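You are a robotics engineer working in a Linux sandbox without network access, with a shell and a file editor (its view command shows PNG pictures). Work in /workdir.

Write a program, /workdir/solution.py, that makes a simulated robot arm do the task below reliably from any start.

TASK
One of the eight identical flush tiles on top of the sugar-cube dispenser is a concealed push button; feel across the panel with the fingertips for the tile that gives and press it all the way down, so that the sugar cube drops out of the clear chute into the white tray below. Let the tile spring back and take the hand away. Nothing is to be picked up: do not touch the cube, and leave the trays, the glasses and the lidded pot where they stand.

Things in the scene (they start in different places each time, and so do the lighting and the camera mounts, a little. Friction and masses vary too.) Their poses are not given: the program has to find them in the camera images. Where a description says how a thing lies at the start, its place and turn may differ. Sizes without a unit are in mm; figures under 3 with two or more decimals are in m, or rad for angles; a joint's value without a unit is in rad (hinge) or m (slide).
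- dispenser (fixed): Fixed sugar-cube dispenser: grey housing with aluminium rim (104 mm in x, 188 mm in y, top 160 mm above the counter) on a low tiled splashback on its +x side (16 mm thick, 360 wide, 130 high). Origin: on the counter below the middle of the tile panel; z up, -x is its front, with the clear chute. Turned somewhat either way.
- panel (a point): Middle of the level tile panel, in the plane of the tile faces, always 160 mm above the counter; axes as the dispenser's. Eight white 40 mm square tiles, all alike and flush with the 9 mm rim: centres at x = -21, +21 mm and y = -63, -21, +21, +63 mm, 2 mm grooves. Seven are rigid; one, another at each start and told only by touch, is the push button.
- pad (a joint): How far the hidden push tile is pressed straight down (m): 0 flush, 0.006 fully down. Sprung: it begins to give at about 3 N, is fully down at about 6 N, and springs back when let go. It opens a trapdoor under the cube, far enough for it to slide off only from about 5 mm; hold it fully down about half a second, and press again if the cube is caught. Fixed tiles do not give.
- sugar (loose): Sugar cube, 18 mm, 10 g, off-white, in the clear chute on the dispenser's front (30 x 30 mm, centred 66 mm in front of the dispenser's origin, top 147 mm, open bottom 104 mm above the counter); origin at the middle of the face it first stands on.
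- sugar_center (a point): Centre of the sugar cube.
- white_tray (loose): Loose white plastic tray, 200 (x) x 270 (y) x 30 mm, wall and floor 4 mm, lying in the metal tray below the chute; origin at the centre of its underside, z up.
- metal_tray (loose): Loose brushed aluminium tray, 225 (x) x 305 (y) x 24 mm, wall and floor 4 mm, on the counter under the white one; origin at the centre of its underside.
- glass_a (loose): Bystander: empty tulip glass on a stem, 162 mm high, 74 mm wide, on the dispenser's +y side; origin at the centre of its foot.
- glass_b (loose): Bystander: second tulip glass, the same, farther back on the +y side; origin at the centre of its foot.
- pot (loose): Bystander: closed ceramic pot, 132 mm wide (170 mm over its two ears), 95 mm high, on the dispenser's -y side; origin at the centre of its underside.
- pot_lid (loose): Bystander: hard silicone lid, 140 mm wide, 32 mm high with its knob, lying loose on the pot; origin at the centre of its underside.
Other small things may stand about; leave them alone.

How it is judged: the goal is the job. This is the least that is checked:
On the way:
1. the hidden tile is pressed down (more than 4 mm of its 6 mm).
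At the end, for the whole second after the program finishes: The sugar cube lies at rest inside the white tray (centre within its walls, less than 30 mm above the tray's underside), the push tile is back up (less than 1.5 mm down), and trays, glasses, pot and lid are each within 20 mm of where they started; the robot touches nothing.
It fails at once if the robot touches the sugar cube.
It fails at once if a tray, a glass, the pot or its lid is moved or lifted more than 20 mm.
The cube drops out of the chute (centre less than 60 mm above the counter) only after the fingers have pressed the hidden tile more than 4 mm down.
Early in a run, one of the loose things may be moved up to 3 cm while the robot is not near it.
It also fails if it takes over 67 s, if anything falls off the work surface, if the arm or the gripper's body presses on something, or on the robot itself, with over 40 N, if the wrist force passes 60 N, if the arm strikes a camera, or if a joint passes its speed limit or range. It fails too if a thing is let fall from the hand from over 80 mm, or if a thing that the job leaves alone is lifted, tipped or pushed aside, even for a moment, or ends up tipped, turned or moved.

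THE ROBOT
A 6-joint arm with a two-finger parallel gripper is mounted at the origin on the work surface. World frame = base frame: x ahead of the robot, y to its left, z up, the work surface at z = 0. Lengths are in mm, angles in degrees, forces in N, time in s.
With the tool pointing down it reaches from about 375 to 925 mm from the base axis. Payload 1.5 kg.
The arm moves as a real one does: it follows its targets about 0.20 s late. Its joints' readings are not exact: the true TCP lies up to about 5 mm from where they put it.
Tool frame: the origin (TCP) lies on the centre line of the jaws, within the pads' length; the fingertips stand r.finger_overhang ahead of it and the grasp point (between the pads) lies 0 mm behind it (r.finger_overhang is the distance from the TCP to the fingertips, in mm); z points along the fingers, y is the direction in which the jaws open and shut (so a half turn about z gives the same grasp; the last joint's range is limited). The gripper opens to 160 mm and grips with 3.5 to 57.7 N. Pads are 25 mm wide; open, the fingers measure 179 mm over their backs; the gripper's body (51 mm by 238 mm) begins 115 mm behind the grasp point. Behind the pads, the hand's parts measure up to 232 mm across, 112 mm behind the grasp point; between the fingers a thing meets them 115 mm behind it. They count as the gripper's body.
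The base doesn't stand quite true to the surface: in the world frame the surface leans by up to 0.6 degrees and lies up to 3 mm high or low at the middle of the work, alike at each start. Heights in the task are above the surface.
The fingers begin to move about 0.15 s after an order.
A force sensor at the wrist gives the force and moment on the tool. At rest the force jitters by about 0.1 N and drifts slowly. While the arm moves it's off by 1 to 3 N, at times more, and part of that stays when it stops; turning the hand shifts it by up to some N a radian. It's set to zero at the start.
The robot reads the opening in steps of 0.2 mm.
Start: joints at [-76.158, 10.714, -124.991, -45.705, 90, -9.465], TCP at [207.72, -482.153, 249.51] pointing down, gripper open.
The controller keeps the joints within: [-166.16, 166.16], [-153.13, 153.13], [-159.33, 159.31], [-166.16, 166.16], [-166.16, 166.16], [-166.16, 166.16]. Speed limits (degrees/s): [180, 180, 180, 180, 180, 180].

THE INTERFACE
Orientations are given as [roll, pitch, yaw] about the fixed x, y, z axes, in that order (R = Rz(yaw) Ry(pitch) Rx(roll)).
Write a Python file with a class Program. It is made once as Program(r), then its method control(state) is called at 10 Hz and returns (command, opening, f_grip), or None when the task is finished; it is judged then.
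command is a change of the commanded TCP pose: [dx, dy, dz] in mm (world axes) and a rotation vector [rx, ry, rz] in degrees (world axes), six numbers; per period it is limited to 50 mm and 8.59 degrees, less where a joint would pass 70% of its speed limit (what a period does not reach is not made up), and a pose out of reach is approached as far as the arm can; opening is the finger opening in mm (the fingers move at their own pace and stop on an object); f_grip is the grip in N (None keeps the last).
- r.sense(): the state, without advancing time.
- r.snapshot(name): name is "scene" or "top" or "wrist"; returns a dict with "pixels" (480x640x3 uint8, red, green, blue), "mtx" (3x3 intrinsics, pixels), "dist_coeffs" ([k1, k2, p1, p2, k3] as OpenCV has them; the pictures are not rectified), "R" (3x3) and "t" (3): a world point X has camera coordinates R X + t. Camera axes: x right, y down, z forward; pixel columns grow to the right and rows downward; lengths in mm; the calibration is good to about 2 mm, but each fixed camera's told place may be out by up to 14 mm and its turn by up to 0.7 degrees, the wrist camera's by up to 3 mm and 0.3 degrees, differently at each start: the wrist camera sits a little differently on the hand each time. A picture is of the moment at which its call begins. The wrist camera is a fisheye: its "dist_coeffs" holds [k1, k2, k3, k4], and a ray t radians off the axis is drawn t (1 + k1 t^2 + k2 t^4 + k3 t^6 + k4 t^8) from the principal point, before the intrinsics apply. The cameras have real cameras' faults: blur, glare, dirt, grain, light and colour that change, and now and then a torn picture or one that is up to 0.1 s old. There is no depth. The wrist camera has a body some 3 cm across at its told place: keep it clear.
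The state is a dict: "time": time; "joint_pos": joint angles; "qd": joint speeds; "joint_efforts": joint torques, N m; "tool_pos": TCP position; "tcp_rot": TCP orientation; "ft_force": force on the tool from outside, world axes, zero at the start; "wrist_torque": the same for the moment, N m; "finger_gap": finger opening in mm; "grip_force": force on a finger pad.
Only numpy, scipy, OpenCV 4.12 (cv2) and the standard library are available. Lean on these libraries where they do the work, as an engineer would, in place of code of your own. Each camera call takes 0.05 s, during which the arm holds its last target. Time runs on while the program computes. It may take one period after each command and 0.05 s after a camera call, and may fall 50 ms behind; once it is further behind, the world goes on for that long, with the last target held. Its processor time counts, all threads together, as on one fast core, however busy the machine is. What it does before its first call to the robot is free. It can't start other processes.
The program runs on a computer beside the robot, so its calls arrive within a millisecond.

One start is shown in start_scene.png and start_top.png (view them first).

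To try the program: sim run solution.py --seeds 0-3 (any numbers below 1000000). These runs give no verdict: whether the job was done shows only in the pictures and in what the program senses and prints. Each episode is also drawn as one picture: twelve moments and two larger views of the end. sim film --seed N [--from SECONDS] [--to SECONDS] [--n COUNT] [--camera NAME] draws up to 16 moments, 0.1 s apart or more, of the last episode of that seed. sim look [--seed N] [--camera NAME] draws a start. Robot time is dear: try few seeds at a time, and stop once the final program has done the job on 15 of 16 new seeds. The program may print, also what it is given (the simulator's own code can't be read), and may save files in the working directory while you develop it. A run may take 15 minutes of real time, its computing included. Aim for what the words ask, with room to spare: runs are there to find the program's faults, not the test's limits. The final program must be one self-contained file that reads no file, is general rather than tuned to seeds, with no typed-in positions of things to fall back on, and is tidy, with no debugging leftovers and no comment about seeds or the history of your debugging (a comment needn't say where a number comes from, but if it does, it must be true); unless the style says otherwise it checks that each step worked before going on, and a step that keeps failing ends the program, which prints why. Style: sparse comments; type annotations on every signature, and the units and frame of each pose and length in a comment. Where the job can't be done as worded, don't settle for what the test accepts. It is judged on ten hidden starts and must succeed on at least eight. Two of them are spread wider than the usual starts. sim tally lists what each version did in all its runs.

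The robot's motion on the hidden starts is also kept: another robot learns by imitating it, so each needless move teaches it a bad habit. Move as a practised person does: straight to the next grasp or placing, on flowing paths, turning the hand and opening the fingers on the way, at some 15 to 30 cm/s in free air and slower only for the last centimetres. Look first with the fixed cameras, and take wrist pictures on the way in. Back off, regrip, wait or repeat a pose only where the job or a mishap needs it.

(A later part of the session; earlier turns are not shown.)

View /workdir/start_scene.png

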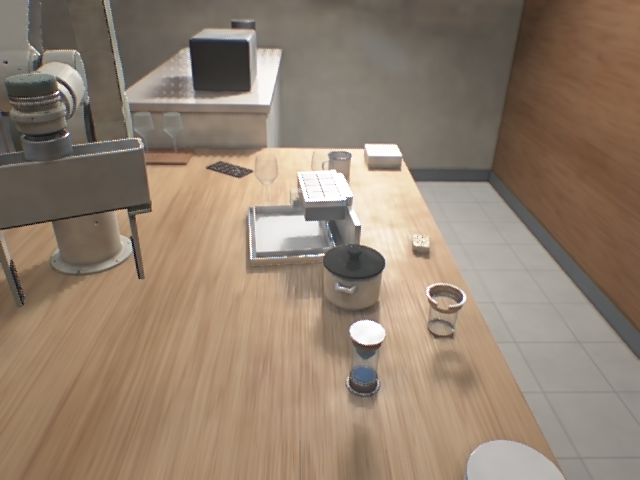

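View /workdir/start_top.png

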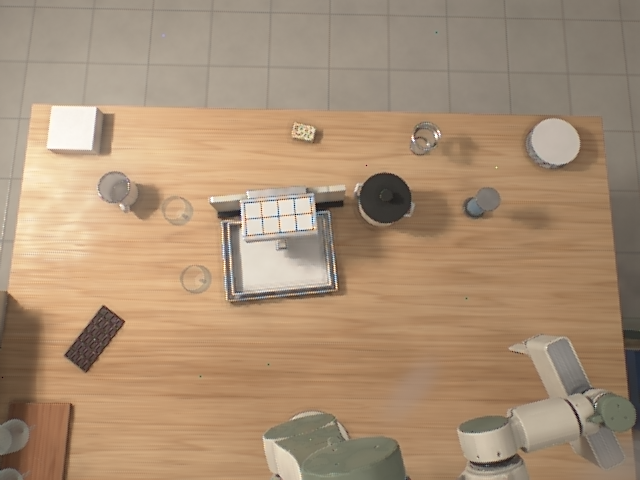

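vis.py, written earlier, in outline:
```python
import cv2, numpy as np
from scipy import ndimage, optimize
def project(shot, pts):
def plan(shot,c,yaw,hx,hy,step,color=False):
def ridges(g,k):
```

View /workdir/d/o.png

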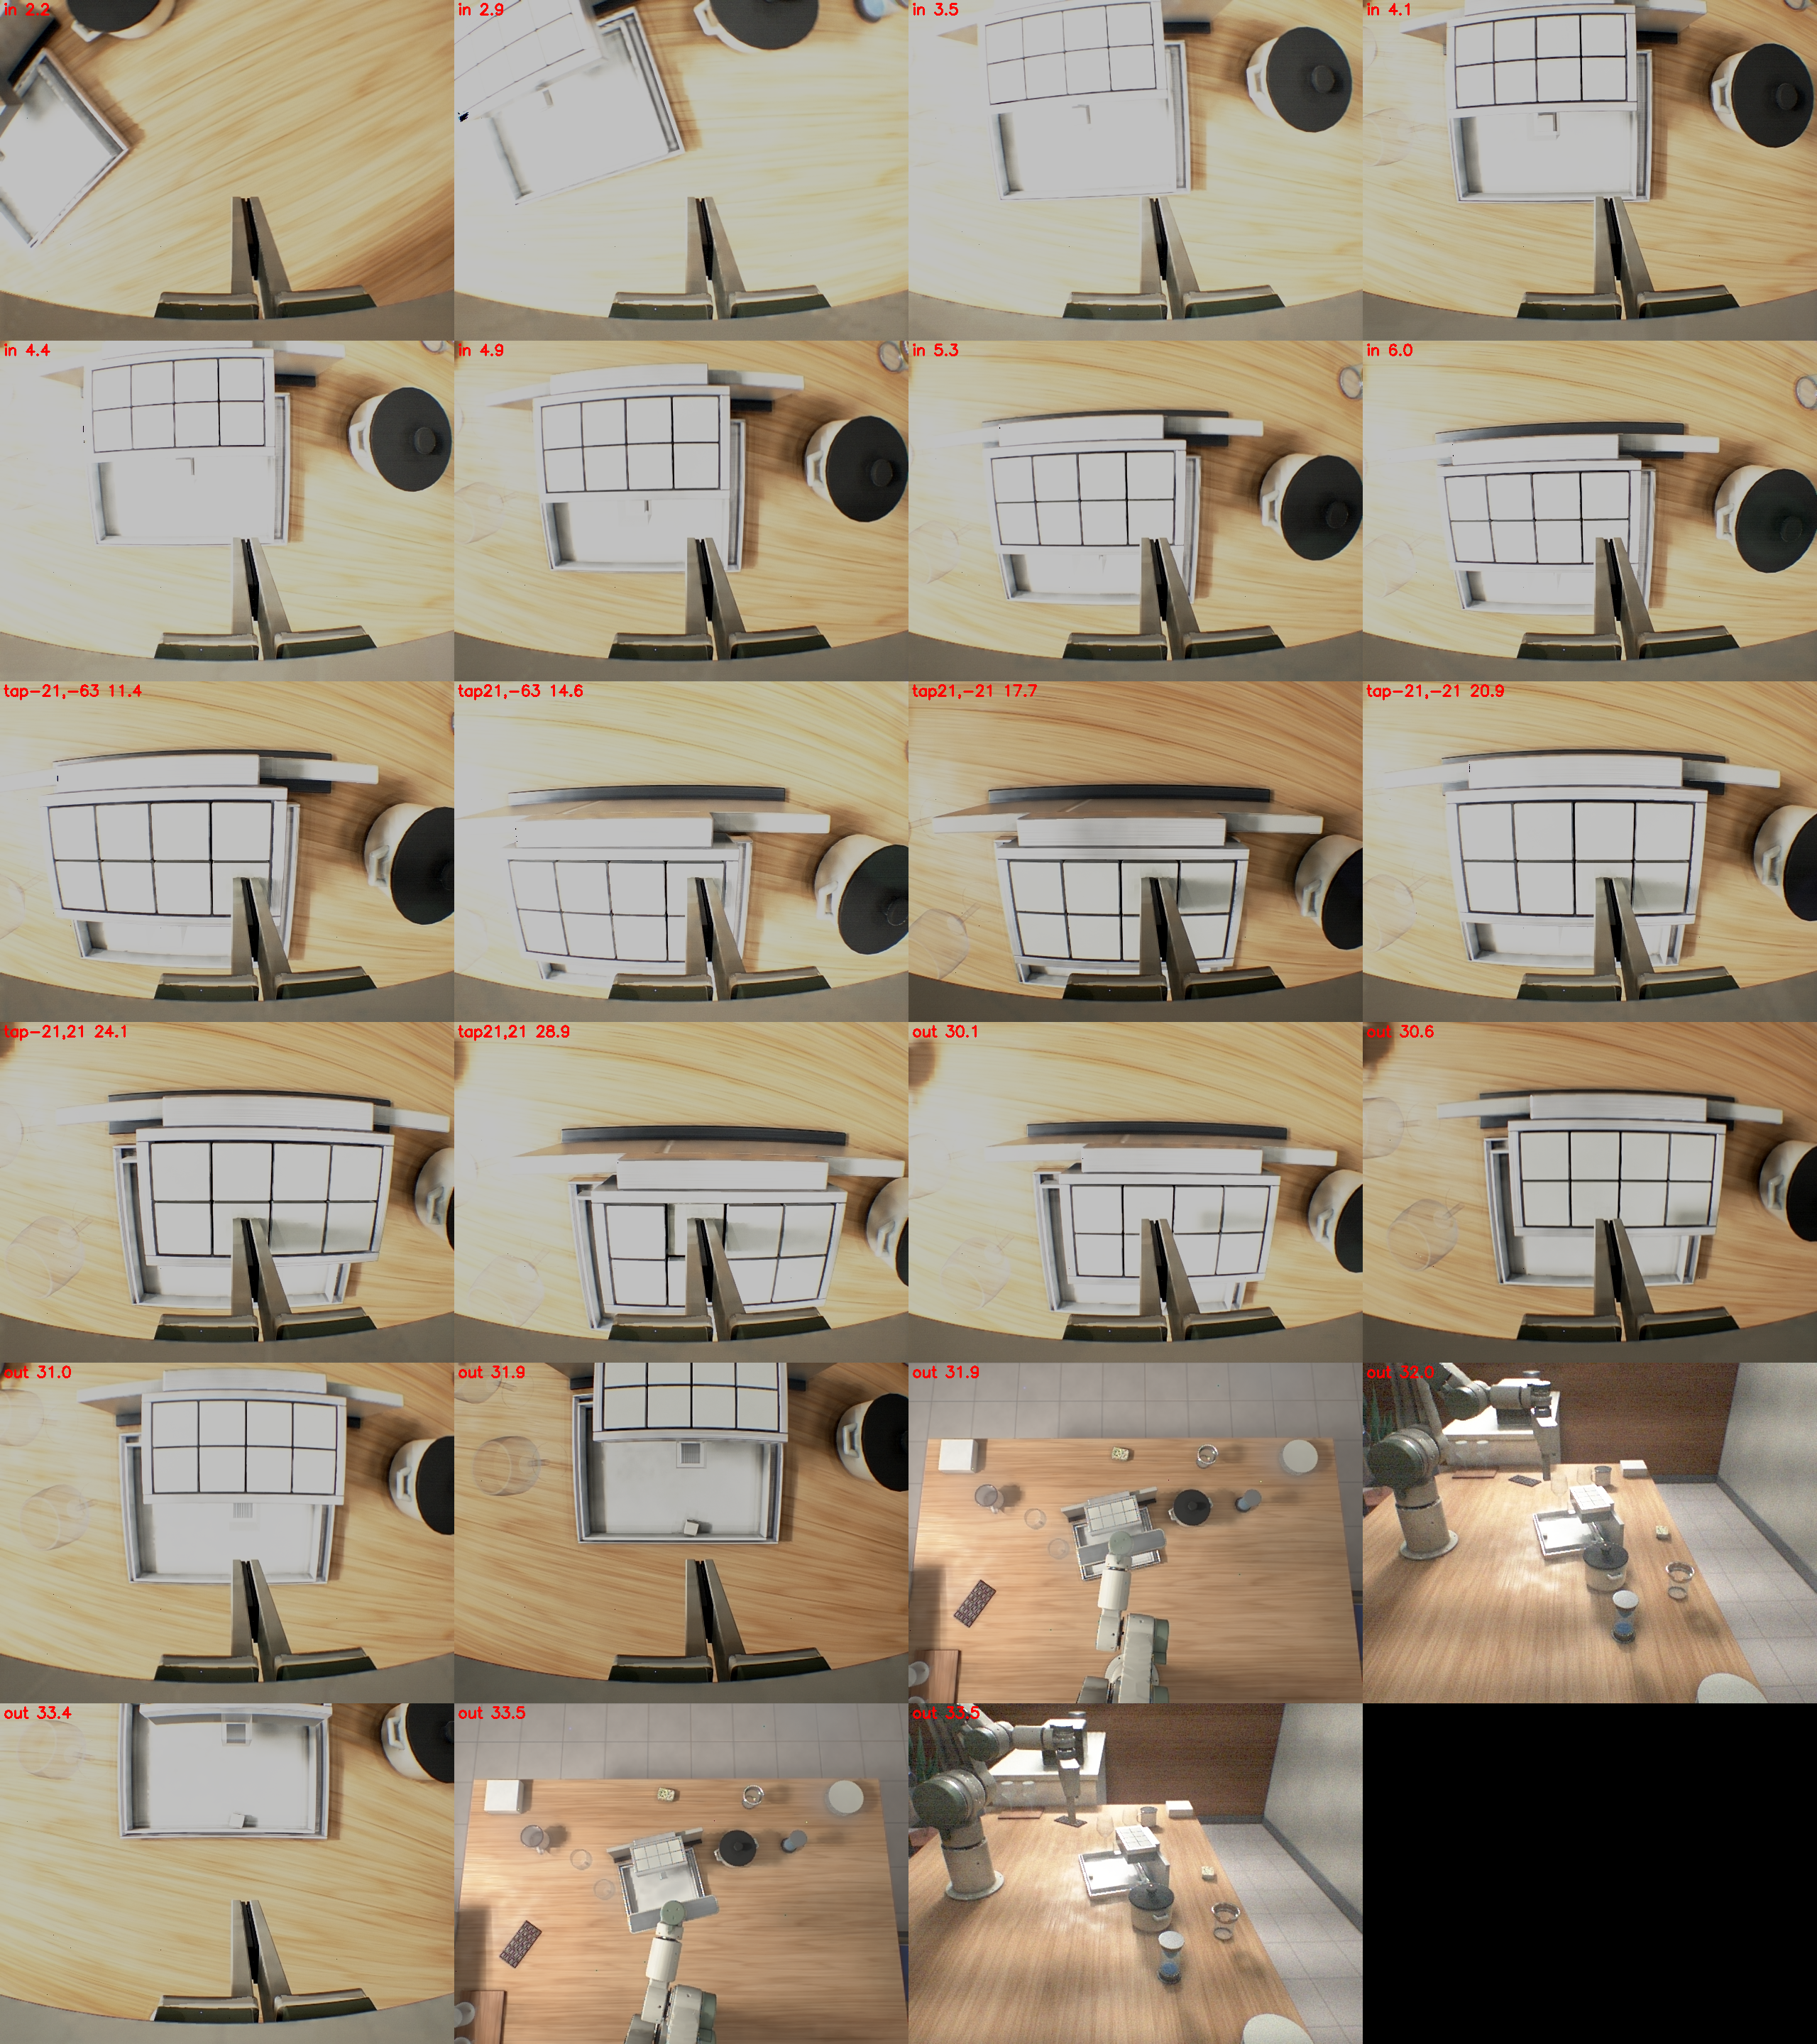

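```bash
cd /workdir; cat > v3.py <<'E'
import pickle,glob,cv2,numpy as np
from vis import *
np.set_printoptions(precision=2,suppress=True,linewidth=200)
for f in sorted(glob.glob('d/s*.pkl')):
    s=pickle.load(open(f,'rb'))['state'];print(s['tool_pos'],s['tcp_rot'])
log,shots=pickle.load(open('d/e2996.pkl','rb'))
a=np.radians(13);c=np.array([584,61,160.])+[-66*np.cos(a),-66*np.sin(a),-45]
out=[plan(x,c,a,35,35,.16,True)[::-1,::-1,::-1] for t,n,st,x in shots if n=='wrist' and (3.4<st['time']<5 or st['time']>30.9)]
out.append(out[0]*0)
cv2.imwrite('d/o.png',np.vstack([np.hstack(out[:4]),np.hstack(out[4:8])]))
E
python3 v3.py
```

View /workdir/d/o.png

```text
[ 207.32 -480.64  248.29] [-179.95    0.33  -66.69]
[ 207.33 -480.65  248.3 ] [-179.95    0.33  -66.69]
[ 207.32 -480.64  248.29] [-179.95    0.33  -66.69]
[ 207.34 -480.65  248.28] [-179.95    0.33  -66.69]
[ 207.33 -480.64  248.3 ] [-179.95    0.33  -66.69]
[ 207.35 -480.64  248.31] [-179.95    0.33  -66.69]
[ 207.34 -480.65  248.3 ] [-179.95    0.33  -66.7 ]
[ 207.35 -480.64  248.3 ] [-179.95    0.33  -66.69]
[ 207.34 -480.64  248.31] [-179.95    0.33  -66.69]
```

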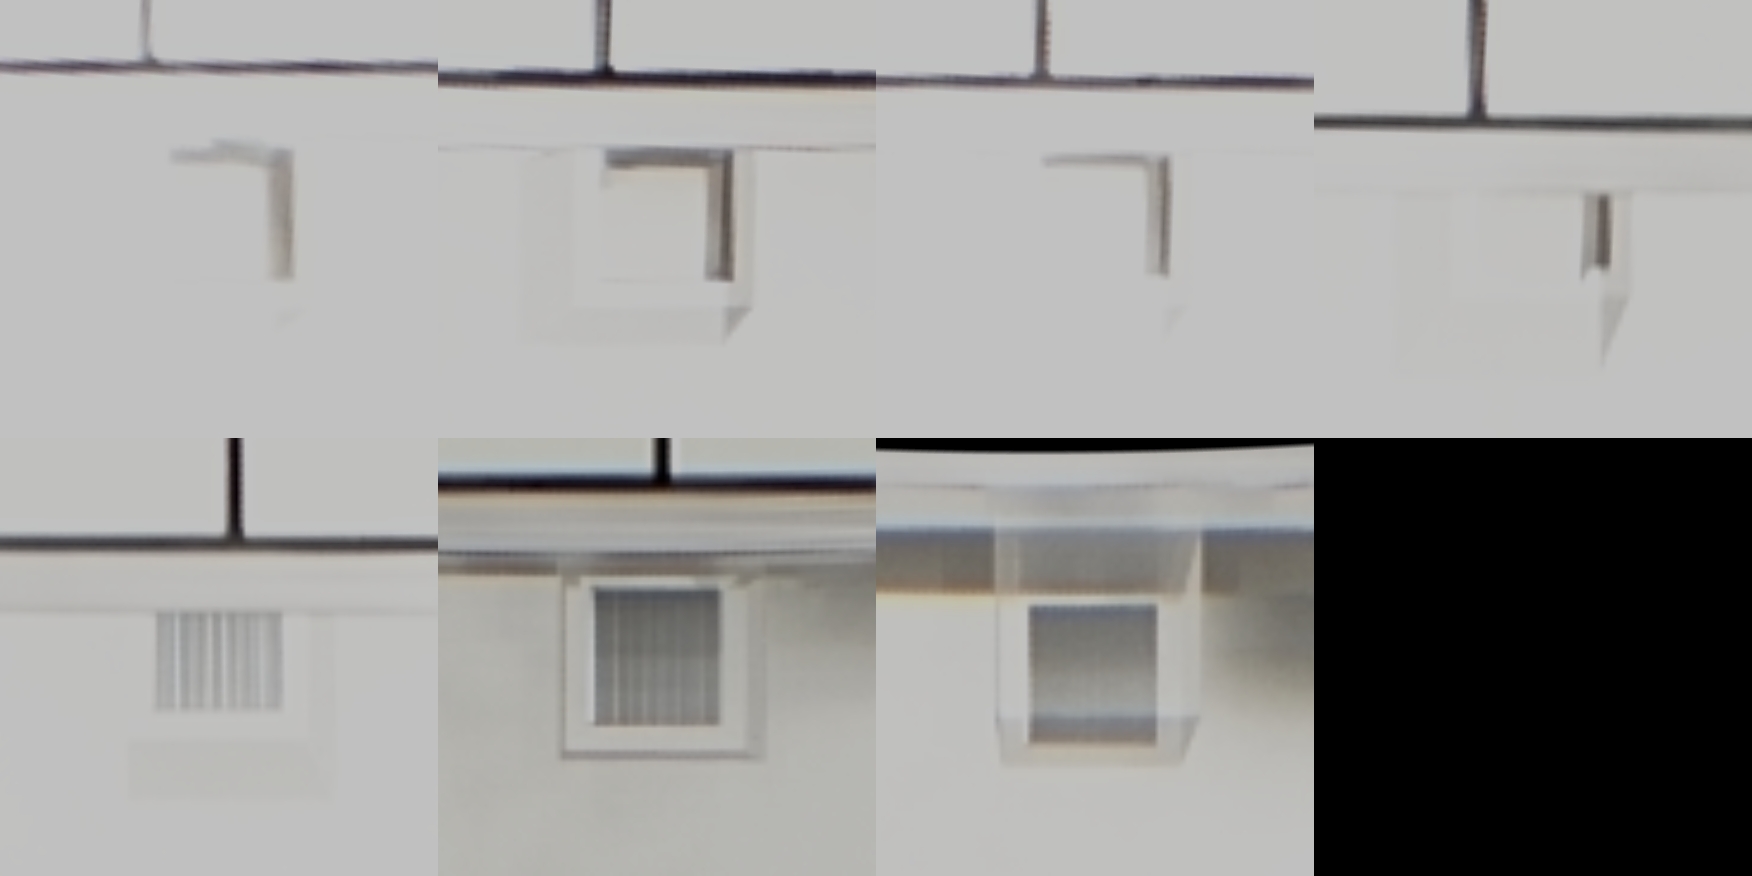

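```bash
cd /workdir; cat > solution.py <<'E'
"""Feel for the hidden push tile of the sugar dispenser and press it so that the cube drops.

Lengths are in mm, angles in rad, forces in N and times in s unless stated otherwise.
World frame: the robot's base. Panel frame: middle of the tile faces, z up, -x towards the chute.
"""
from collections import deque
from dataclasses import dataclass
from typing import Any, Generator, Optional

import cv2
import numpy as np
from scipy.optimize import least_squares
from scipy.spatial.transform import Rotation

Shot = dict[str, Any]
Command = tuple[list[float], float, float]
Motion = Generator[Command, None, Any]

PERIOD = 0.1
UP = np.array([0.0, 0.0, 1.0])

PANEL_HEIGHT = 160.0  # mm above the counter
PITCH = 42.0  # mm between tile centres
# Tile centres (x, y), mm, panel frame, in the order felt: along the front row, back along the rear.
TILES = [(-21.0, y) for y in (-63.0, -21.0, 21.0, 63.0)] + [(21.0, y) for y in (63.0, 21.0, -21.0, -63.0)]
TRAPDOOR = (-66.0, 0.0, -53.0)  # mm, panel frame
LOOKOUT = (-150.0, -10.0, 60.0)  # fingertips, mm, panel frame: the wrist camera looks down the chute

TRAVEL_SPEED = 280.0  # mm/s
ACCELERATION = 500.0  # mm/s^2
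CREEP_SPEED = 5.0  # mm/s, in and just before contact
HOVER = 5.0  # mm above the seen panel at which creeping begins
HOP_MARGIN = 2.2  # mm above the last tile's commanded stop at which creeping begins
MAX_CREEP = 22.0  # mm
TOUCH_FORCE = 2.0  # less than the push tile needs to move
FIRM_FORCE = 8.0  # more than the push tile needs to bottom out
MIN_GIVE = 3.2  # mm; a tile that sinks farther is the push tile
HOLD_TIME = 0.8
GRIP_FORCE = 30.0
ATTEMPTS = 3


class StepFailed(Exception):
    """A step failed in a way that trying again will not mend."""


@dataclass
class Panel:
    centre: np.ndarray  # mm, world frame
    yaw: float  # rad about world z

    def to_world(self, points: Any) -> np.ndarray:
        """Points (..., 3), mm, from the panel frame to the world frame."""
        return np.asarray(points) @ Rotation.from_euler("z", self.yaw).as_matrix().T + self.centre


def project(shot: Shot, points: np.ndarray) -> np.ndarray:
    """Pixels (..., 2) of points (..., 3), mm, world frame."""
    rays = points.reshape(1, -1, 3) @ np.asarray(shot["R"]).T + shot["t"]
    model = cv2.fisheye if len(shot["dist_coeffs"]) == 4 else cv2
    pixels, _ = model.projectPoints(
        rays, np.zeros(3), np.zeros(3), np.asarray(shot["mtx"]), np.asarray(shot["dist_coeffs"]))
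    return pixels.reshape(*points.shape[:-1], 2)


def brightness(shot: Shot, points: np.ndarray) -> np.ndarray:
    """Grey levels at a grid of points (rows, columns, 3), mm, world frame."""
    grey = cv2.cvtColor(shot["pixels"], cv2.COLOR_RGB2GRAY).astype(np.float32)
    return cv2.remap(grey, project(shot, points).astype(np.float32), None, cv2.INTER_LINEAR,
                     borderMode=cv2.BORDER_REPLICATE)


def level_grid(half_x: float, half_y: float, step: float) -> np.ndarray:
    """Points (rows along x, columns along y, 3), mm, about the origin in the plane z = 0."""
    x, y = np.meshgrid(np.arange(-half_x, half_x + step / 2, step),
                       np.arange(-half_y, half_y + step / 2, step), indexing="ij")
    return np.stack([x, y, np.zeros_like(x)], axis=-1)


def match_grooves(shot: Shot, around: Panel, half_size: float, turns: np.ndarray) -> tuple[Panel, float]:
    """Best match of the groove pattern, and its correlation.

    It is sought in a square of +-half_size mm about `around`, turned from it by each of `turns` (rad).
    """
    step = 2.0  # mm per pixel of the plan view
    plan = brightness(shot, around.to_world(level_grid(half_size, half_size, step)))
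    plan = np.log(cv2.GaussianBlur(plan, (0, 0), 0.7) + 10.0)
    dark_lines = np.minimum(cv2.morphologyEx(plan, cv2.MORPH_BLACKHAT, np.ones((5, 5), np.uint8)), 0.25)

    to_groove = np.abs((level_grid(46.0, 88.0, step)[..., :2] + PITCH / 2) % PITCH - PITCH / 2).min(axis=-1)
    pattern = np.exp(-to_groove ** 2 / 8.0).astype(np.float32)
    middle = (len(plan) - 1) / 2

    best, best_score = around, -1.0
    for turn in turns:
        warp = cv2.getRotationMatrix2D((middle, middle), -np.degrees(turn), 1.0)
        turned = cv2.warpAffine(dark_lines, warp, plan.shape, borderMode=cv2.BORDER_REFLECT)
        _, score, _, (column, row) = cv2.minMaxLoc(cv2.matchTemplate(turned, pattern, cv2.TM_CCOEFF_NORMED))
        if score > best_score:
            offset = (np.array([row, column]) + (np.array(pattern.shape) - 1) / 2 - middle) * step
            yaw = around.yaw + turn
            best, best_score = Panel(Panel(around.centre, yaw).to_world([*offset, 0.0]), yaw), score
    return best, best_score


def groove_stations() -> tuple[np.ndarray, np.ndarray]:
    """Points on the grooves (mm) and the unit vectors across them, both (n, 3), panel frame."""
    along = (-12.0, 0.0, 12.0)
    lengthwise = [(x, PITCH * (j - 1.5) + d, 0.0) for x in (-PITCH, 0.0, PITCH) for j in range(4) for d in along]
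    crosswise = [(PITCH * (i - 0.5) + d, PITCH * j, 0.0) for j in range(-2, 3) for i in range(2) for d in along]
    across = [(1.0, 0.0, 0.0)] * len(lengthwise) + [(0.0, 1.0, 0.0)] * len(crosswise)
    return np.array(lengthwise + crosswise), np.array(across)


def fit_grooves(shot: Shot, guess: Panel) -> Optional[Panel]:
    """Place, height and turn of the panel from the groove centres near `guess`; None if too few agree."""
    stations, across = groove_stations()
    offsets = np.arange(-7.0, 7.1, 0.25)  # mm across the groove
    lines = guess.to_world(stations[:, None] + offsets[:, None] * across[:, None])
    profiles = cv2.GaussianBlur(brightness(shot, lines), (13, 1), 2.5)
    depth = cv2.morphologyEx(profiles, cv2.MORPH_BLACKHAT, np.ones((1, 21), np.uint8))[:, 6:-6]
    seen = depth.max(axis=1) > 6.0
    if seen.sum() < 0.6 * len(stations):
        return None
    found = lines[np.arange(len(lines)), depth.argmax(axis=1) + 6][seen]
    camera = -np.asarray(shot["R"]).T @ shot["t"]

    def misfit(pose: np.ndarray) -> np.ndarray:
        """Distances (mm) from the grooves for a pose (x, y, z in mm, yaw in rad), world frame."""
        on_plane = camera + (found - camera) * (pose[2] - camera[2]) / (guess.centre[2] - camera[2])
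        local = Rotation.from_euler("z", -pose[3]).apply(on_plane - pose[:3])
        return ((local - stations[seen]) * across[seen]).sum(axis=1)

    fit = least_squares(misfit, [*guess.centre, guess.yaw], loss="cauchy", f_scale=0.7,
                        x_scale=[1.0, 1.0, 3.0, 0.02], max_nfev=15)
    if (np.abs(fit.fun) < 1.0).sum() < 0.6 * len(stations) or abs(fit.x[2] - PANEL_HEIGHT) > 12.0:
        return None
    return Panel(fit.x[:3], fit.x[3])


def find_panel_from_above(shot: Shot) -> Optional[Panel]:
    """Rough panel pose from the top camera, sought all over the counter ahead of the robot."""
    ahead = Panel(np.array([620.0, 0.0, PANEL_HEIGHT]), 0.0)  # middle of the arm's reach, world frame
    panel, score = match_grooves(shot, ahead, 480.0, np.radians(np.arange(-60.0, 61.0, 4.0)))
    return panel if score > 0.45 else None


def find_panel_close_up(shot: Shot, guess: Panel) -> Optional[Panel]:
    """Exact panel pose from the wrist camera."""
    panel, score = match_grooves(shot, guess, 124.0, np.radians([-4.0, -2.0, 0.0, 2.0, 4.0]))
    return fit_grooves(shot, panel) if score > 0.35 else None


def chute_is_empty(shot: Shot, panel: Panel) -> bool:
    """True if the grey trapdoor shows where the white cube would cover it."""
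    door = np.median(brightness(shot, panel.to_world(level_grid(5.0, 5.0, 1.0) + TRAPDOOR)))
    tiles = np.median(brightness(shot, panel.to_world(level_grid(18.0, 40.0, 2.0) + (-21.0, 0.0, 0.0))))
    return door < 0.8 * tiles


def curve(points: list[np.ndarray], start_speed: float, end_speed: float) -> np.ndarray:
    """One waypoint per period along the cubic Bezier curve of four points (mm, world frame; speeds in mm/s)."""
    u = np.linspace(0.0, 1.0, 200)[:, None]
    path = np.hstack([(1 - u) ** 3, 3 * u * (1 - u) ** 2, 3 * u ** 2 * (1 - u), u ** 3]) @ np.array(points)
    pieces = np.linalg.norm(np.diff(path, axis=0), axis=1)
    done = np.cumsum(pieces) - pieces / 2
    speed = np.sqrt(np.minimum(start_speed ** 2 + 2 * ACCELERATION * done,
                               end_speed ** 2 + ACCELERATION * (pieces.sum() - done)))
    times = np.concatenate([[0.0], np.cumsum(pieces / np.minimum(speed, TRAVEL_SPEED))])
    ticks = np.linspace(0.0, times[-1], int(np.ceil(times[-1] / PERIOD)) + 1)[1:]
    return np.stack([np.interp(ticks, times, axis) for axis in path.T], axis=1)


def limited(vector: np.ndarray, length: float) -> np.ndarray:
    return vector * min(1.0, length / max(np.linalg.norm(vector), 1e-9))


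class Program:
    def __init__(self, r: Any) -> None:
        self.robot = r
        self.state: dict[str, Any] = {}
        self.recent_forces: deque[float] = deque(maxlen=3)  # upward, on the tool
        self.target = np.zeros(3)  # commanded TCP, mm, world frame
        self.target_yaw = 0.0  # commanded turn of the downward hand, rad about world z
        self.panel: Optional[Panel] = None
        self.steps = self.run()

    def control(self, state: dict[str, Any]) -> Optional[Command]:
        self.state = state
        self.recent_forces.append(state["ft_force"][2])
        try:
            return next(self.steps, None)
        except StepFailed as reason:
            print(f"Stopped: {reason}")
            return None

    def run(self) -> Motion:
        self.panel = self.locate_panel()
        tiles = list(TILES)
        for _ in range(ATTEMPTS):
            yield from self.approach(tiles[0])
            button = yield from self.feel_for_button(tiles)
            if button is not None:
                yield from self.hold(HOLD_TIME)
            yield from self.withdraw()
            if button is None:
                trouble = "no tile gave way"
            elif (yield from self.cube_has_dropped()):
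                print("Done: the cube has left the chute.")
                return
            else:
                trouble = "the cube was not seen to leave the chute"
                tiles = tiles[button:] + tiles[:button]
            print(f"Attempt failed: {trouble}.")
        raise StepFailed(f"{trouble} in {ATTEMPTS} attempts.")

    def move(self, position: np.ndarray, yaw: Optional[float] = None) -> Command:
        """Command towards a TCP position (mm) and yaw (rad), world frame, with the fingers shut."""
        shift = limited(position - self.target, 45.0)
        turn = 0.0 if yaw is None else float(np.clip(yaw - self.target_yaw, -0.12, 0.12))
        self.target = self.target + shift
        self.target_yaw += turn
        return [*shift, 0.0, 0.0, np.degrees(turn)], 0.0, GRIP_FORCE

    def hold(self, duration: float) -> Motion:
        for _ in range(round(duration / PERIOD)):
            yield self.move(self.target)

    def tcp_for(self, fingertips: tuple[float, float, float]) -> np.ndarray:
        """TCP (mm, world frame) that puts the fingertips at a point (mm, panel frame)."""
        return self.panel.to_world(fingertips) + self.robot.finger_overhang * UP

    def locate_panel(self) -> Panel:
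        for _ in range(5):
            panel = find_panel_from_above(self.robot.snapshot("top"))
            if panel is not None:
                return panel
        raise StepFailed("the top camera does not show the tile panel.")

    def approach(self, tile: tuple[float, float]) -> Motion:
        """Swing in and down to just above a tile (mm, panel frame), steering by the wrist camera."""
        self.target = np.array(self.state["tool_pos"])
        self.target_yaw = start_yaw = np.radians(self.state["tcp_rot"][2])
        start, goal = self.target, self.tcp_for((*tile, HOVER + 6.0))
        over = np.array([*goal[:2], max(goal[2] + 80.0, start[2])])
        path = curve([start, start + (over - start) / 3, over, goal], 0.0, 20.0)

        correction = np.zeros(3)
        for index, waypoint in enumerate(path):
            if len(path) - index in (7, 4):
                self.look_at_panel()
            correction += limited(self.tcp_for((*tile, HOVER + 6.0)) - goal - correction, 5.0)
            turned = np.sin(np.pi / 2 * min(1.0, (index + 1) / (0.75 * len(path)))) ** 2
            yield self.move(waypoint + correction, start_yaw + (self.panel.yaw - start_yaw) * turned)
        for height in (HOVER + 4.0, HOVER + 2.0, HOVER + 1.0):
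            yield self.move(self.tcp_for((*tile, height)), self.panel.yaw)

        # The hand has all but stopped, so this picture counts even if it is an old one.
        for _ in range(8):
            if self.look_at_panel():
                return
            yield self.move(self.target)
        raise StepFailed("the wrist camera does not show the tile panel.")

    def look_at_panel(self) -> bool:
        panel = find_panel_close_up(self.robot.snapshot("wrist"), self.panel)
        if panel is not None:
            self.panel = panel
        return panel is not None

    def feel_for_button(self, tiles: list[tuple[float, float]]) -> Motion:
        """Press the tiles (mm, panel frame) in turn; return the index of the one held down, or None."""
        rigid_height = -np.inf  # TCP on the last rigid tile, mm, world z
        for index, tile in enumerate(tiles):
            if index > 0:
                yield from self.hop(tile)
            soft_travel = yield from self.press(tile)
            height = self.state["tool_pos"][2]
            if max(soft_travel, rigid_height - height) > MIN_GIVE:
                return index
            rigid_height = height
        return None

    def hop(self, tile: tuple[float, float]) -> Motion:
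        """Low arc from the tile just pressed to just above another (mm, panel frame)."""
        start = self.target
        goal = np.array([*self.tcp_for((*tile, 0.0))[:2], start[2] + HOP_MARGIN])
        for waypoint in curve([start, start + 14.0 * UP, goal + 7.0 * UP, goal], 10.0, 10.0):
            yield self.move(waypoint)

    def press(self, tile: tuple[float, float]) -> Motion:
        """Creep down on a tile (mm, panel frame) until it is firm; return how far (mm) it sank under load."""
        unloaded = np.median(self.recent_forces)
        centre = self.tcp_for((*tile, 0.0))
        loaded_from = None  # TCP where the load began, mm, world z
        for _ in range(round(MAX_CREEP / CREEP_SPEED / PERIOD)):
            force, height = self.state["ft_force"][2] - unloaded, self.state["tool_pos"][2]
            if force < TOUCH_FORCE:
                loaded_from = None
            elif loaded_from is None:
                loaded_from = height
            if force > FIRM_FORCE:
                return loaded_from - height
            sideways = limited(centre[:2] - self.target[:2], 2.0 if loaded_from is None else 0.0)
            yield self.move(self.target + [*sideways, -CREEP_SPEED * PERIOD])
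        yield from self.withdraw()
        raise StepFailed("the fingertips found nothing firm where the panel was seen.")

    def withdraw(self) -> Motion:
        """Lift off and draw back to where the wrist camera looks down the chute."""
        start, goal = self.target, self.tcp_for(LOOKOUT)
        over = np.array([*start[:2], goal[2]])
        for waypoint in curve([start, over, (over + goal) / 2, goal], 10.0, 0.0):
            yield self.move(waypoint)

    def cube_has_dropped(self) -> Motion:
        """Look down the chute while the arm and the camera's exposure settle."""
        yield from self.hold(0.3)
        for _ in range(4):
            if chute_is_empty(self.robot.snapshot("wrist"), self.panel):
                return True
            yield from self.hold(0.2)
        return False
E
cat > t1.py <<'E'
import pickle,glob,time,numpy as np,solution as S
np.set_printoptions(precision=2,suppress=True,linewidth=200)
for f in sorted(glob.glob('d/s*.pkl')):
    s=pickle.load(open(f,'rb'))['top'];t=time.process_time()
    p,sc=S.match_grooves(s,S.Panel(np.array([620.,0,160]),0),480,np.radians(np.arange(-60,61,4.)))
    print(p.centre,np.degrees(p.yaw),sc,time.process_time()-t)
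log,shots=pickle.load(open('d/e2996.pkl','rb'))
g=S.Panel(np.array([598,68,160.]),np.radians(12))
for tag,n,st,x in shots:
    if n!='wrist':continue
    t=time.process_time();p=S.find_panel_close_up(x,g);t=time.process_time()-t
    print(tag,round(st['time'],1),p and (p.centre,round(np.degrees(p.yaw),2)),round(t,3),S.match_grooves(x,g,124,np.radians([-4,-2,0,2,4]))[1])
a=np.zeros(3);b=np.array([0,42,2.2]);print(S.curve([a,a+14*S.UP,b+7*S.UP,b],10,10))
E
python3 t1.py
```

```text
[599.58  67.22 160.  ] 12.000000000000002 0.7902132272720337 5.882537525
[634.38 -61.13 160.  ] -24.000000000000004 0.8136135935783386 0.9157546300000003
[ 616.42 -199.62  160.  ] -12.000000000000002 0.8013845682144165 0.6535903320000003
[589.16  20.03 160.  ] 12.000000000000002 0.7848131656646729 0.751416742
[583.29 -18.78 160.  ] -12.000000000000002 0.6974648833274841 0.7699489120000003
[607.14 -69.27 160.  ] -4.0 0.7812972664833069 0.8176356350000002
[641.77 214.3  160.  ] 16.0 0.8390010595321655 1.7985312340000004
[634.3 115.5 160. ] 12.000000000000002 0.7840129733085632 1.0664793370000005
[628.32  61.57 160.  ] -4.0 0.776820719242096 0.8561648120000012
in 0.9 None 0.037 0.10704951733350754
in 1.6 None 0.036 0.14980891346931458
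in 2.2 None 0.036 0.11404299736022949
in 2.9 None 0.04 0.49595415592193604
in 3.5 (array([583.7 ,  62.44, 158.76]), np.float64(13.08)) 0.056 0.7350226044654846
in 4.1 (array([583.67,  61.48, 158.65]), np.float64(12.92)) 0.042 0.8807050585746765
in 4.4 (array([583.95,  61.43, 158.93]), np.float64(12.93)) 0.041 0.7955115437507629
in 4.9 (array([584.38,  61.36, 159.48]), np.float64(12.9)) 0.038 0.8601323366165161
in 5.3 (array([584.32,  61.17, 159.86]), np.float64(12.9)) 0.039 0.8355394005775452
in 6.0 (array([584.22,  61.15, 159.71]), np.float64(12.84)) 0.049 0.794329047203064
tap-21,-63 11.4 (array([584.67,  61.06, 159.72]), np.float64(12.85)) 0.04 0.8186143636703491
tap21,-63 14.6 (array([584.72,  60.99, 159.94]), np.float64(12.77)) 0.04 0.6777604222297668
tap21,-21 17.7 (array([584.86,  60.95, 159.9 ]), np.float64(12.8)) 0.04 0.7391613721847534
tap-21,-21 20.9 (array([584.71,  61.06, 159.55]), np.float64(12.87)) 0.039 0.8293439149856567
tap-21,21 24.1 (array([584.78,  61.  , 159.64]), np.float64(12.84)) 0.04 0.8366695046424866
tap21,21 28.9 (array([585.12,  60.91, 160.12]), np.float64(12.75)) 0.039 0.680939257144928
out 30.1 (array([584.93,  60.98, 160.08]), np.float64(12.81)) 0.038 0.7654775381088257
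out 30.6 (array([584.22,  60.95, 159.04]), np.float64(12.87)) 0.039 0.8716504573822021
out 31.0 (array([583.48,  60.92, 158.55]), np.float64(12.9)) 0.039 0.896674633026123
out 31.9 (array([583.7 ,  61.28, 158.37]), np.float64(12.92)) 0.039 0.8070911765098572
out 33.4 None 0.033 0.3735805153846741
[[ 0.    0.62  2.74]
 [ 0.    5.67  6.89]
 [ 0.   15.62  8.9 ]
 [ 0.   25.14  8.71]
 [ 0.   32.65  7.52]
 [ 0.   38.07  5.82]
 [ 0.   41.24  3.83]
 [ 0.   42.    2.2 ]]
```

```bash
cd /workdir; python3 - <<'E'
s=open('solution.py').read()
a=s.index('def project(');b=s.index('def match_grooves')
s=s[:a]+'''def plan_view(shot: Shot, frame: Panel, half_size: float, step: float) -> np.ndarray:
    """Grey picture of the level square of +-half_size mm about `frame`, `step` mm per pixel.

    Rows run along the frame's x, columns along its y.
    """
    corner, next_column, next_row = frame.to_world(
        np.array([[0.0, 0.0, 0.0], [0.0, step, 0.0], [step, 0.0, 0.0]]) - (half_size, half_size, 0.0))
    pixel_to_ray = np.asarray(shot["R"]) @ np.column_stack([next_column - corner, next_row - corner, corner])
    pixel_to_ray[:, 2] += shot["t"]
    model = cv2.fisheye if len(shot["dist_coeffs"]) == 4 else cv2
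    size = round(2 * half_size / step) + 1
    maps = model.initUndistortRectifyMap(np.asarray(shot["mtx"]), np.asarray(shot["dist_coeffs"]),
                                         np.linalg.inv(pixel_to_ray), np.eye(3), (size, size), cv2.CV_32FC1)
    grey = cv2.cvtColor(shot["pixels"], cv2.COLOR_RGB2GRAY).astype(np.float32)
    return cv2.remap(grey, *maps, cv2.INTER_LINEAR, borderMode=cv2.BORDER_REPLICATE)


'''+s[b:]
s=s.replace("plan = brightness(shot, around.to_world(level_grid(half_size, half_size, step)))\n    plan = np.log(cv2.GaussianBlur(plan, (0, 0), 0.7) + 10.0)","plan = np.log(cv2.GaussianBlur(plan_view(shot, around, half_size, step), (0, 0), 0.7) + 10.0)")
s=s.replace("""np.abs((level_grid(46.0, 88.0, step)[..., :2] + PITCH / 2) % PITCH - PITCH / 2).min(axis=-1)""","""np.abs((np.mgrid[-46:47:step, -88:89:step] + PITCH / 2) % PITCH - PITCH / 2).min(axis=0)""")
s=s.replace("""    lines = guess.to_world(stations[:, None] + offsets[:, None] * across[:, None])
    profiles = cv2.GaussianBlur(brightness(shot, lines), (13, 1), 2.5)
""","""    lines = stations[:, None] + offsets[:, None] * across[:, None]
    half_size, step = 94.0, 0.5  # mm
    plan = cv2.GaussianBlur(plan_view(shot, guess, half_size, step), (0, 0), 1.2)
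    profiles = map_coordinates(plan, (lines[..., :2].transpose(2, 0, 1) + half_size) / step, order=1)
""")
s=s.replace("found = lines[np.arange(len(lines)), depth.argmax(axis=1) + 6][seen]","found = guess.to_world(lines[np.arange(len(lines)), depth.argmax(axis=1) + 6][seen])")
s=s.replace("from scipy.optimize","from scipy.ndimage import map_coordinates\nfrom scipy.optimize")
s=s.replace("brightness(shot, panel.to_world(level_grid(5.0, 5.0, 1.0) + TRAPDOOR))","plan_view(shot, Panel(panel.to_world(TRAPDOOR), panel.yaw), 5.0, 1.0)")
s=s.replace("brightness(shot, panel.to_world(level_grid(18.0, 40.0, 2.0) + (-21.0, 0.0, 0.0)))","plan_view(shot, Panel(panel.to_world((-21.0, 0.0, 0.0)), panel.yaw), 18.0, 1.0)")
open('solution.py','w').write(s)
E
python3 t1.py
cat > mk.py <<'E'
import sys
before='b' in sys.argv[1:]
s=open('solution.py').read()+'''

import pickle,os,time as _t
Base=Program
class Spy:
    def __init__(s,r,p): s.r=r;s.p=p;s.finger_overhang=r.finger_overhang
    def snapshot(s,n):
        x=s.r.snapshot(n);s.p.shots.append((s.p.tag,n,s.p.state,x,s.p.panel));return x
class Program(Base):
    def __init__(s,r):
        s.log=[];s.shots=[];s.tag='start';s.nm=None;s.first=True
        super().__init__(Spy(r,s))
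    def control(s,st):
        o=super().control(st);s.log.append((s.tag,st,s.target.copy()))
        if o is None:
            s.tag='end';s.robot.snapshot('wrist')
            c=s.panel.centre if s.panel else [0,0]
            nm=f'd/r_{int(_t.time())}_{c[0]:.0f}_{c[1]:.0f}.pkl';print(nm)
            pickle.dump((s.log,[(a,b,c,d,e and (e.centre,e.yaw)) for a,b,c,d,e in s.shots]),open(nm,'wb'))
        return o
    def approach(s,t):
        if BEFORE and s.first:
            s.first=False;s.tag='pre'
            s.target=np.array(s.state['tool_pos']);s.target_yaw=np.radians(s.state['tcp_rot'][2])
            g=s.tcp_for(LOOKOUT);a=s.target
            for w in curve([a,a+(g-a)/3,a+(g-a)*2/3,g],0,0): yield s.move(w,s.panel.yaw)
            yield from s.hold(.4);s.look_at_panel()
            s.tag='before';s.robot.snapshot('wrist');yield from s.hold(.6);s.robot.snapshot('wrist')
        s.tag='approach';yield from super().approach(t)
    def look_at_panel(s):
        o=super().look_at_panel()
        if not o: print('  look failed',s.state['time'])
        return o
    def hop(s,t):
        s.tag='hop';yield from super().hop(t)
    def press(s,t):
        s.tag='press';t0=s.state['time'];o=yield from super().press(t)
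        print(f"  {t} t={s.state['time']:.1f} dur={s.state['time']-t0:.1f} soft={o:.1f} z-vis={s.state['tool_pos'][2]-s.tcp_for((0,0,0))[2]:.1f}")
        s.robot.snapshot('wrist') if t==TILES[0] and BEFORE else None
        return o
    def withdraw(s):
        s.tag='out';yield from super().withdraw()
    def cube_has_dropped(s):
        s.tag='check';return (yield from super().cube_has_dropped())
BEFORE=%s
'''%before
open('dbg.py','w').write(s)
E
python3 mk.py b; sim run dbg.py --seeds 1-4
```

```text
[599.58  67.22 160.  ] 12.000000000000002 0.7902132272720337 0.34181618700000005
[634.38 -61.13 160.  ] -24.000000000000004 0.8136135935783386 0.30143800600000015
[ 616.42 -199.62  160.  ] -12.000000000000002 0.8013845682144165 0.314521131
[589.16  20.03 160.  ] 12.000000000000002 0.7848131656646729 0.32504141099999995
[583.29 -18.78 160.  ] -12.000000000000002 0.6974648833274841 0.318049024
[607.14 -69.27 160.  ] -4.0 0.7812972664833069 0.31657910300000003
[641.77 214.3  160.  ] 16.0 0.8390010595321655 0.31107743899999996
[634.3 115.5 160. ] 12.000000000000002 0.7840129733085632 0.30706593699999996
[628.32  61.57 160.  ] -4.0 0.776820719242096 0.3087999450000001
in 0.9 None 0.038 0.10704951733350754
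in 1.6 None 0.03 0.14980891346931458
in 2.2 None 0.029 0.11404299736022949
in 2.9 None 0.051 0.49595415592193604
in 3.5 (array([583.74,  62.39, 158.71]), np.float64(13.09)) 0.046 0.7350226044654846
in 4.1 (array([583.69,  61.43, 158.74]), np.float64(12.88)) 0.043 0.8807050585746765
in 4.4 (array([583.95,  61.41, 158.83]), np.float64(12.91)) 0.043 0.7955115437507629
in 4.9 (array([584.37,  61.35, 159.57]), np.float64(12.91)) 0.041 0.8601323366165161
in 5.3 (array([584.32,  61.19, 159.86]), np.float64(12.92)) 0.041 0.8355394005775452
in 6.0 (array([584.27,  61.16, 159.81]), np.float64(12.85)) 0.043 0.794329047203064
tap-21,-63 11.4 (array([584.6 ,  61.08, 159.57]), np.float64(12.9)) 0.04 0.8186143636703491
tap21,-63 14.6 (array([584.78,  60.95, 160.02]), np.float64(12.77)) 0.041 0.6777604222297668
tap21,-21 17.7 (array([584.9 ,  60.9 , 160.01]), np.float64(12.74)) 0.042 0.7391613721847534
tap-21,-21 20.9 (array([584.69,  61.04, 159.51]), np.float64(12.87)) 0.04 0.8293439149856567
tap-21,21 24.1 (array([584.78,  60.99, 159.6 ]), np.float64(12.87)) 0.042 0.8366695046424866
tap21,21 28.9 (array([585.21,  60.95, 160.24]), np.float64(12.75)) 0.041 0.680939257144928
out 30.1 (array([584.89,  61.  , 160.09]), np.float64(12.78)) 0.043 0.7654775381088257
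out 30.6 (array([584.26,  60.94, 159.15]), np.float64(12.86)) 0.043 0.8716504573822021
out 31.0 (array([583.49,  60.87, 158.47]), np.float64(12.93)) 0.043 0.896674633026123
out 31.9 (array([583.77,  61.24, 158.03]), np.float64(12.9)) 0.042 0.8070911765098572
out 33.4 None 0.038 0.3735805153846741
[[ 0.    0.62  2.74]
 [ 0.    5.67  6.89]
 [ 0.   15.62  8.9 ]
 [ 0.   25.14  8.71]
 [ 0.   32.65  7.52]
 [ 0.   38.07  5.82]
 [ 0.   41.24  3.83]
 [ 0.   42.    2.2 ]]
seed 1: ran (21.45 s, 0.15 s of it while the program computed)
  peaks (forces smoothed over 0.04 s; joint_speed as a share of its limit): {'wrist_N': 23.82, 'joint_speed': 0.31}
  printed:
      (-21.0, -63.0) t=7.4 dur=1.6 soft=0.1 z-vis=0.2
      (-21.0, -21.0) t=8.8 dur=0.6 soft=0.0 z-vis=-0.1
      (-21.0, 21.0) t=10.2 dur=0.5 soft=0.0 z-vis=-0.4
      (-21.0, 63.0) t=11.4 dur=0.5 soft=0.0 z-vis=-0.7
      (21.0, 63.0) t=12.8 dur=0.5 soft=0.1 z-vis=-0.7
      (21.0, 21.0) t=13.8 dur=0.3 soft=0.0 z-vis=-0.4
      (21.0, -21.0) t=14.8 dur=0.2 soft=0.0 z-vis=-0.1
      (21.0, -63.0) t=17.4 dur=1.7 soft=5.8 z-vis=-5.8
    Done: the cube has left the chute.
    d/r_1799218030_594_-1.pkl
seed 2: ran (12.1 s)
  peaks (forces smoothed over 0.04 s; joint_speed as a share of its limit): {'wrist_N': 22.67, 'joint_speed': 0.31}
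  printed:
      (-21.0, -63.0) t=8.2 dur=2.5 soft=5.9 z-vis=-4.6
    Done: the cube has left the chute.
    d/r_1799218021_563_-25.pkl
seed 3: ran (21.0 s)
  peaks (forces smoothed over 0.04 s; joint_speed as a share of its limit): {'wrist_N': 22.75, 'joint_speed': 0.3}
  printed:
      (-21.0, -63.0) t=7.0 dur=1.7 soft=0.0 z-vis=-0.8
      (-21.0, -21.0) t=8.4 dur=0.6 soft=0.1 z-vis=-1.1
      (-21.0, 21.0) t=9.7 dur=0.5 soft=0.1 z-vis=-1.3
      (-21.0, 63.0) t=10.9 dur=0.4 soft=0.1 z-vis=-1.5
      (21.0, 63.0) t=12.0 dur=0.3 soft=0.0 z-vis=-1.3
      (21.0, 21.0) t=13.5 dur=0.7 soft=0.1 z-vis=-1.2
      (21.0, -21.0) t=14.6 dur=0.3 soft=0.0 z-vis=-0.9
      (21.0, -63.0) t=16.9 dur=1.5 soft=5.6 z-vis=-6.7
    Done: the cube has left the chute.
    d/r_1799218029_610_-191.pkl
seed 4: ran (16.09 s, 0.09 s of it while the program computed)
  peaks (forces smoothed over 0.04 s; joint_speed as a share of its limit): {'wrist_N': 22.71, 'joint_speed': 0.3}
  printed:
      (-21.0, -63.0) t=6.9 dur=1.0 soft=0.1 z-vis=3.4
      (-21.0, -21.0) t=8.2 dur=0.4 soft=0.0 z-vis=3.2
      (-21.0, 21.0) t=9.8 dur=0.8 soft=0.0 z-vis=3.0
      (-21.0, 63.0) t=12.1 dur=1.5 soft=5.4 z-vis=-3.3
    Done: the cube has left the chute.
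    d/r_1799218025_643_-65.pkl
seed 1 drawn, picture: /workdir/pics/film_14_1.png
seed 2 drawn, picture: /workdir/pics/film_14_2.png
seed 3 drawn, picture: /workdir/pics/film_14_3.png
seed 4 drawn, picture: /workdir/pics/film_14_4.png
4 run
```

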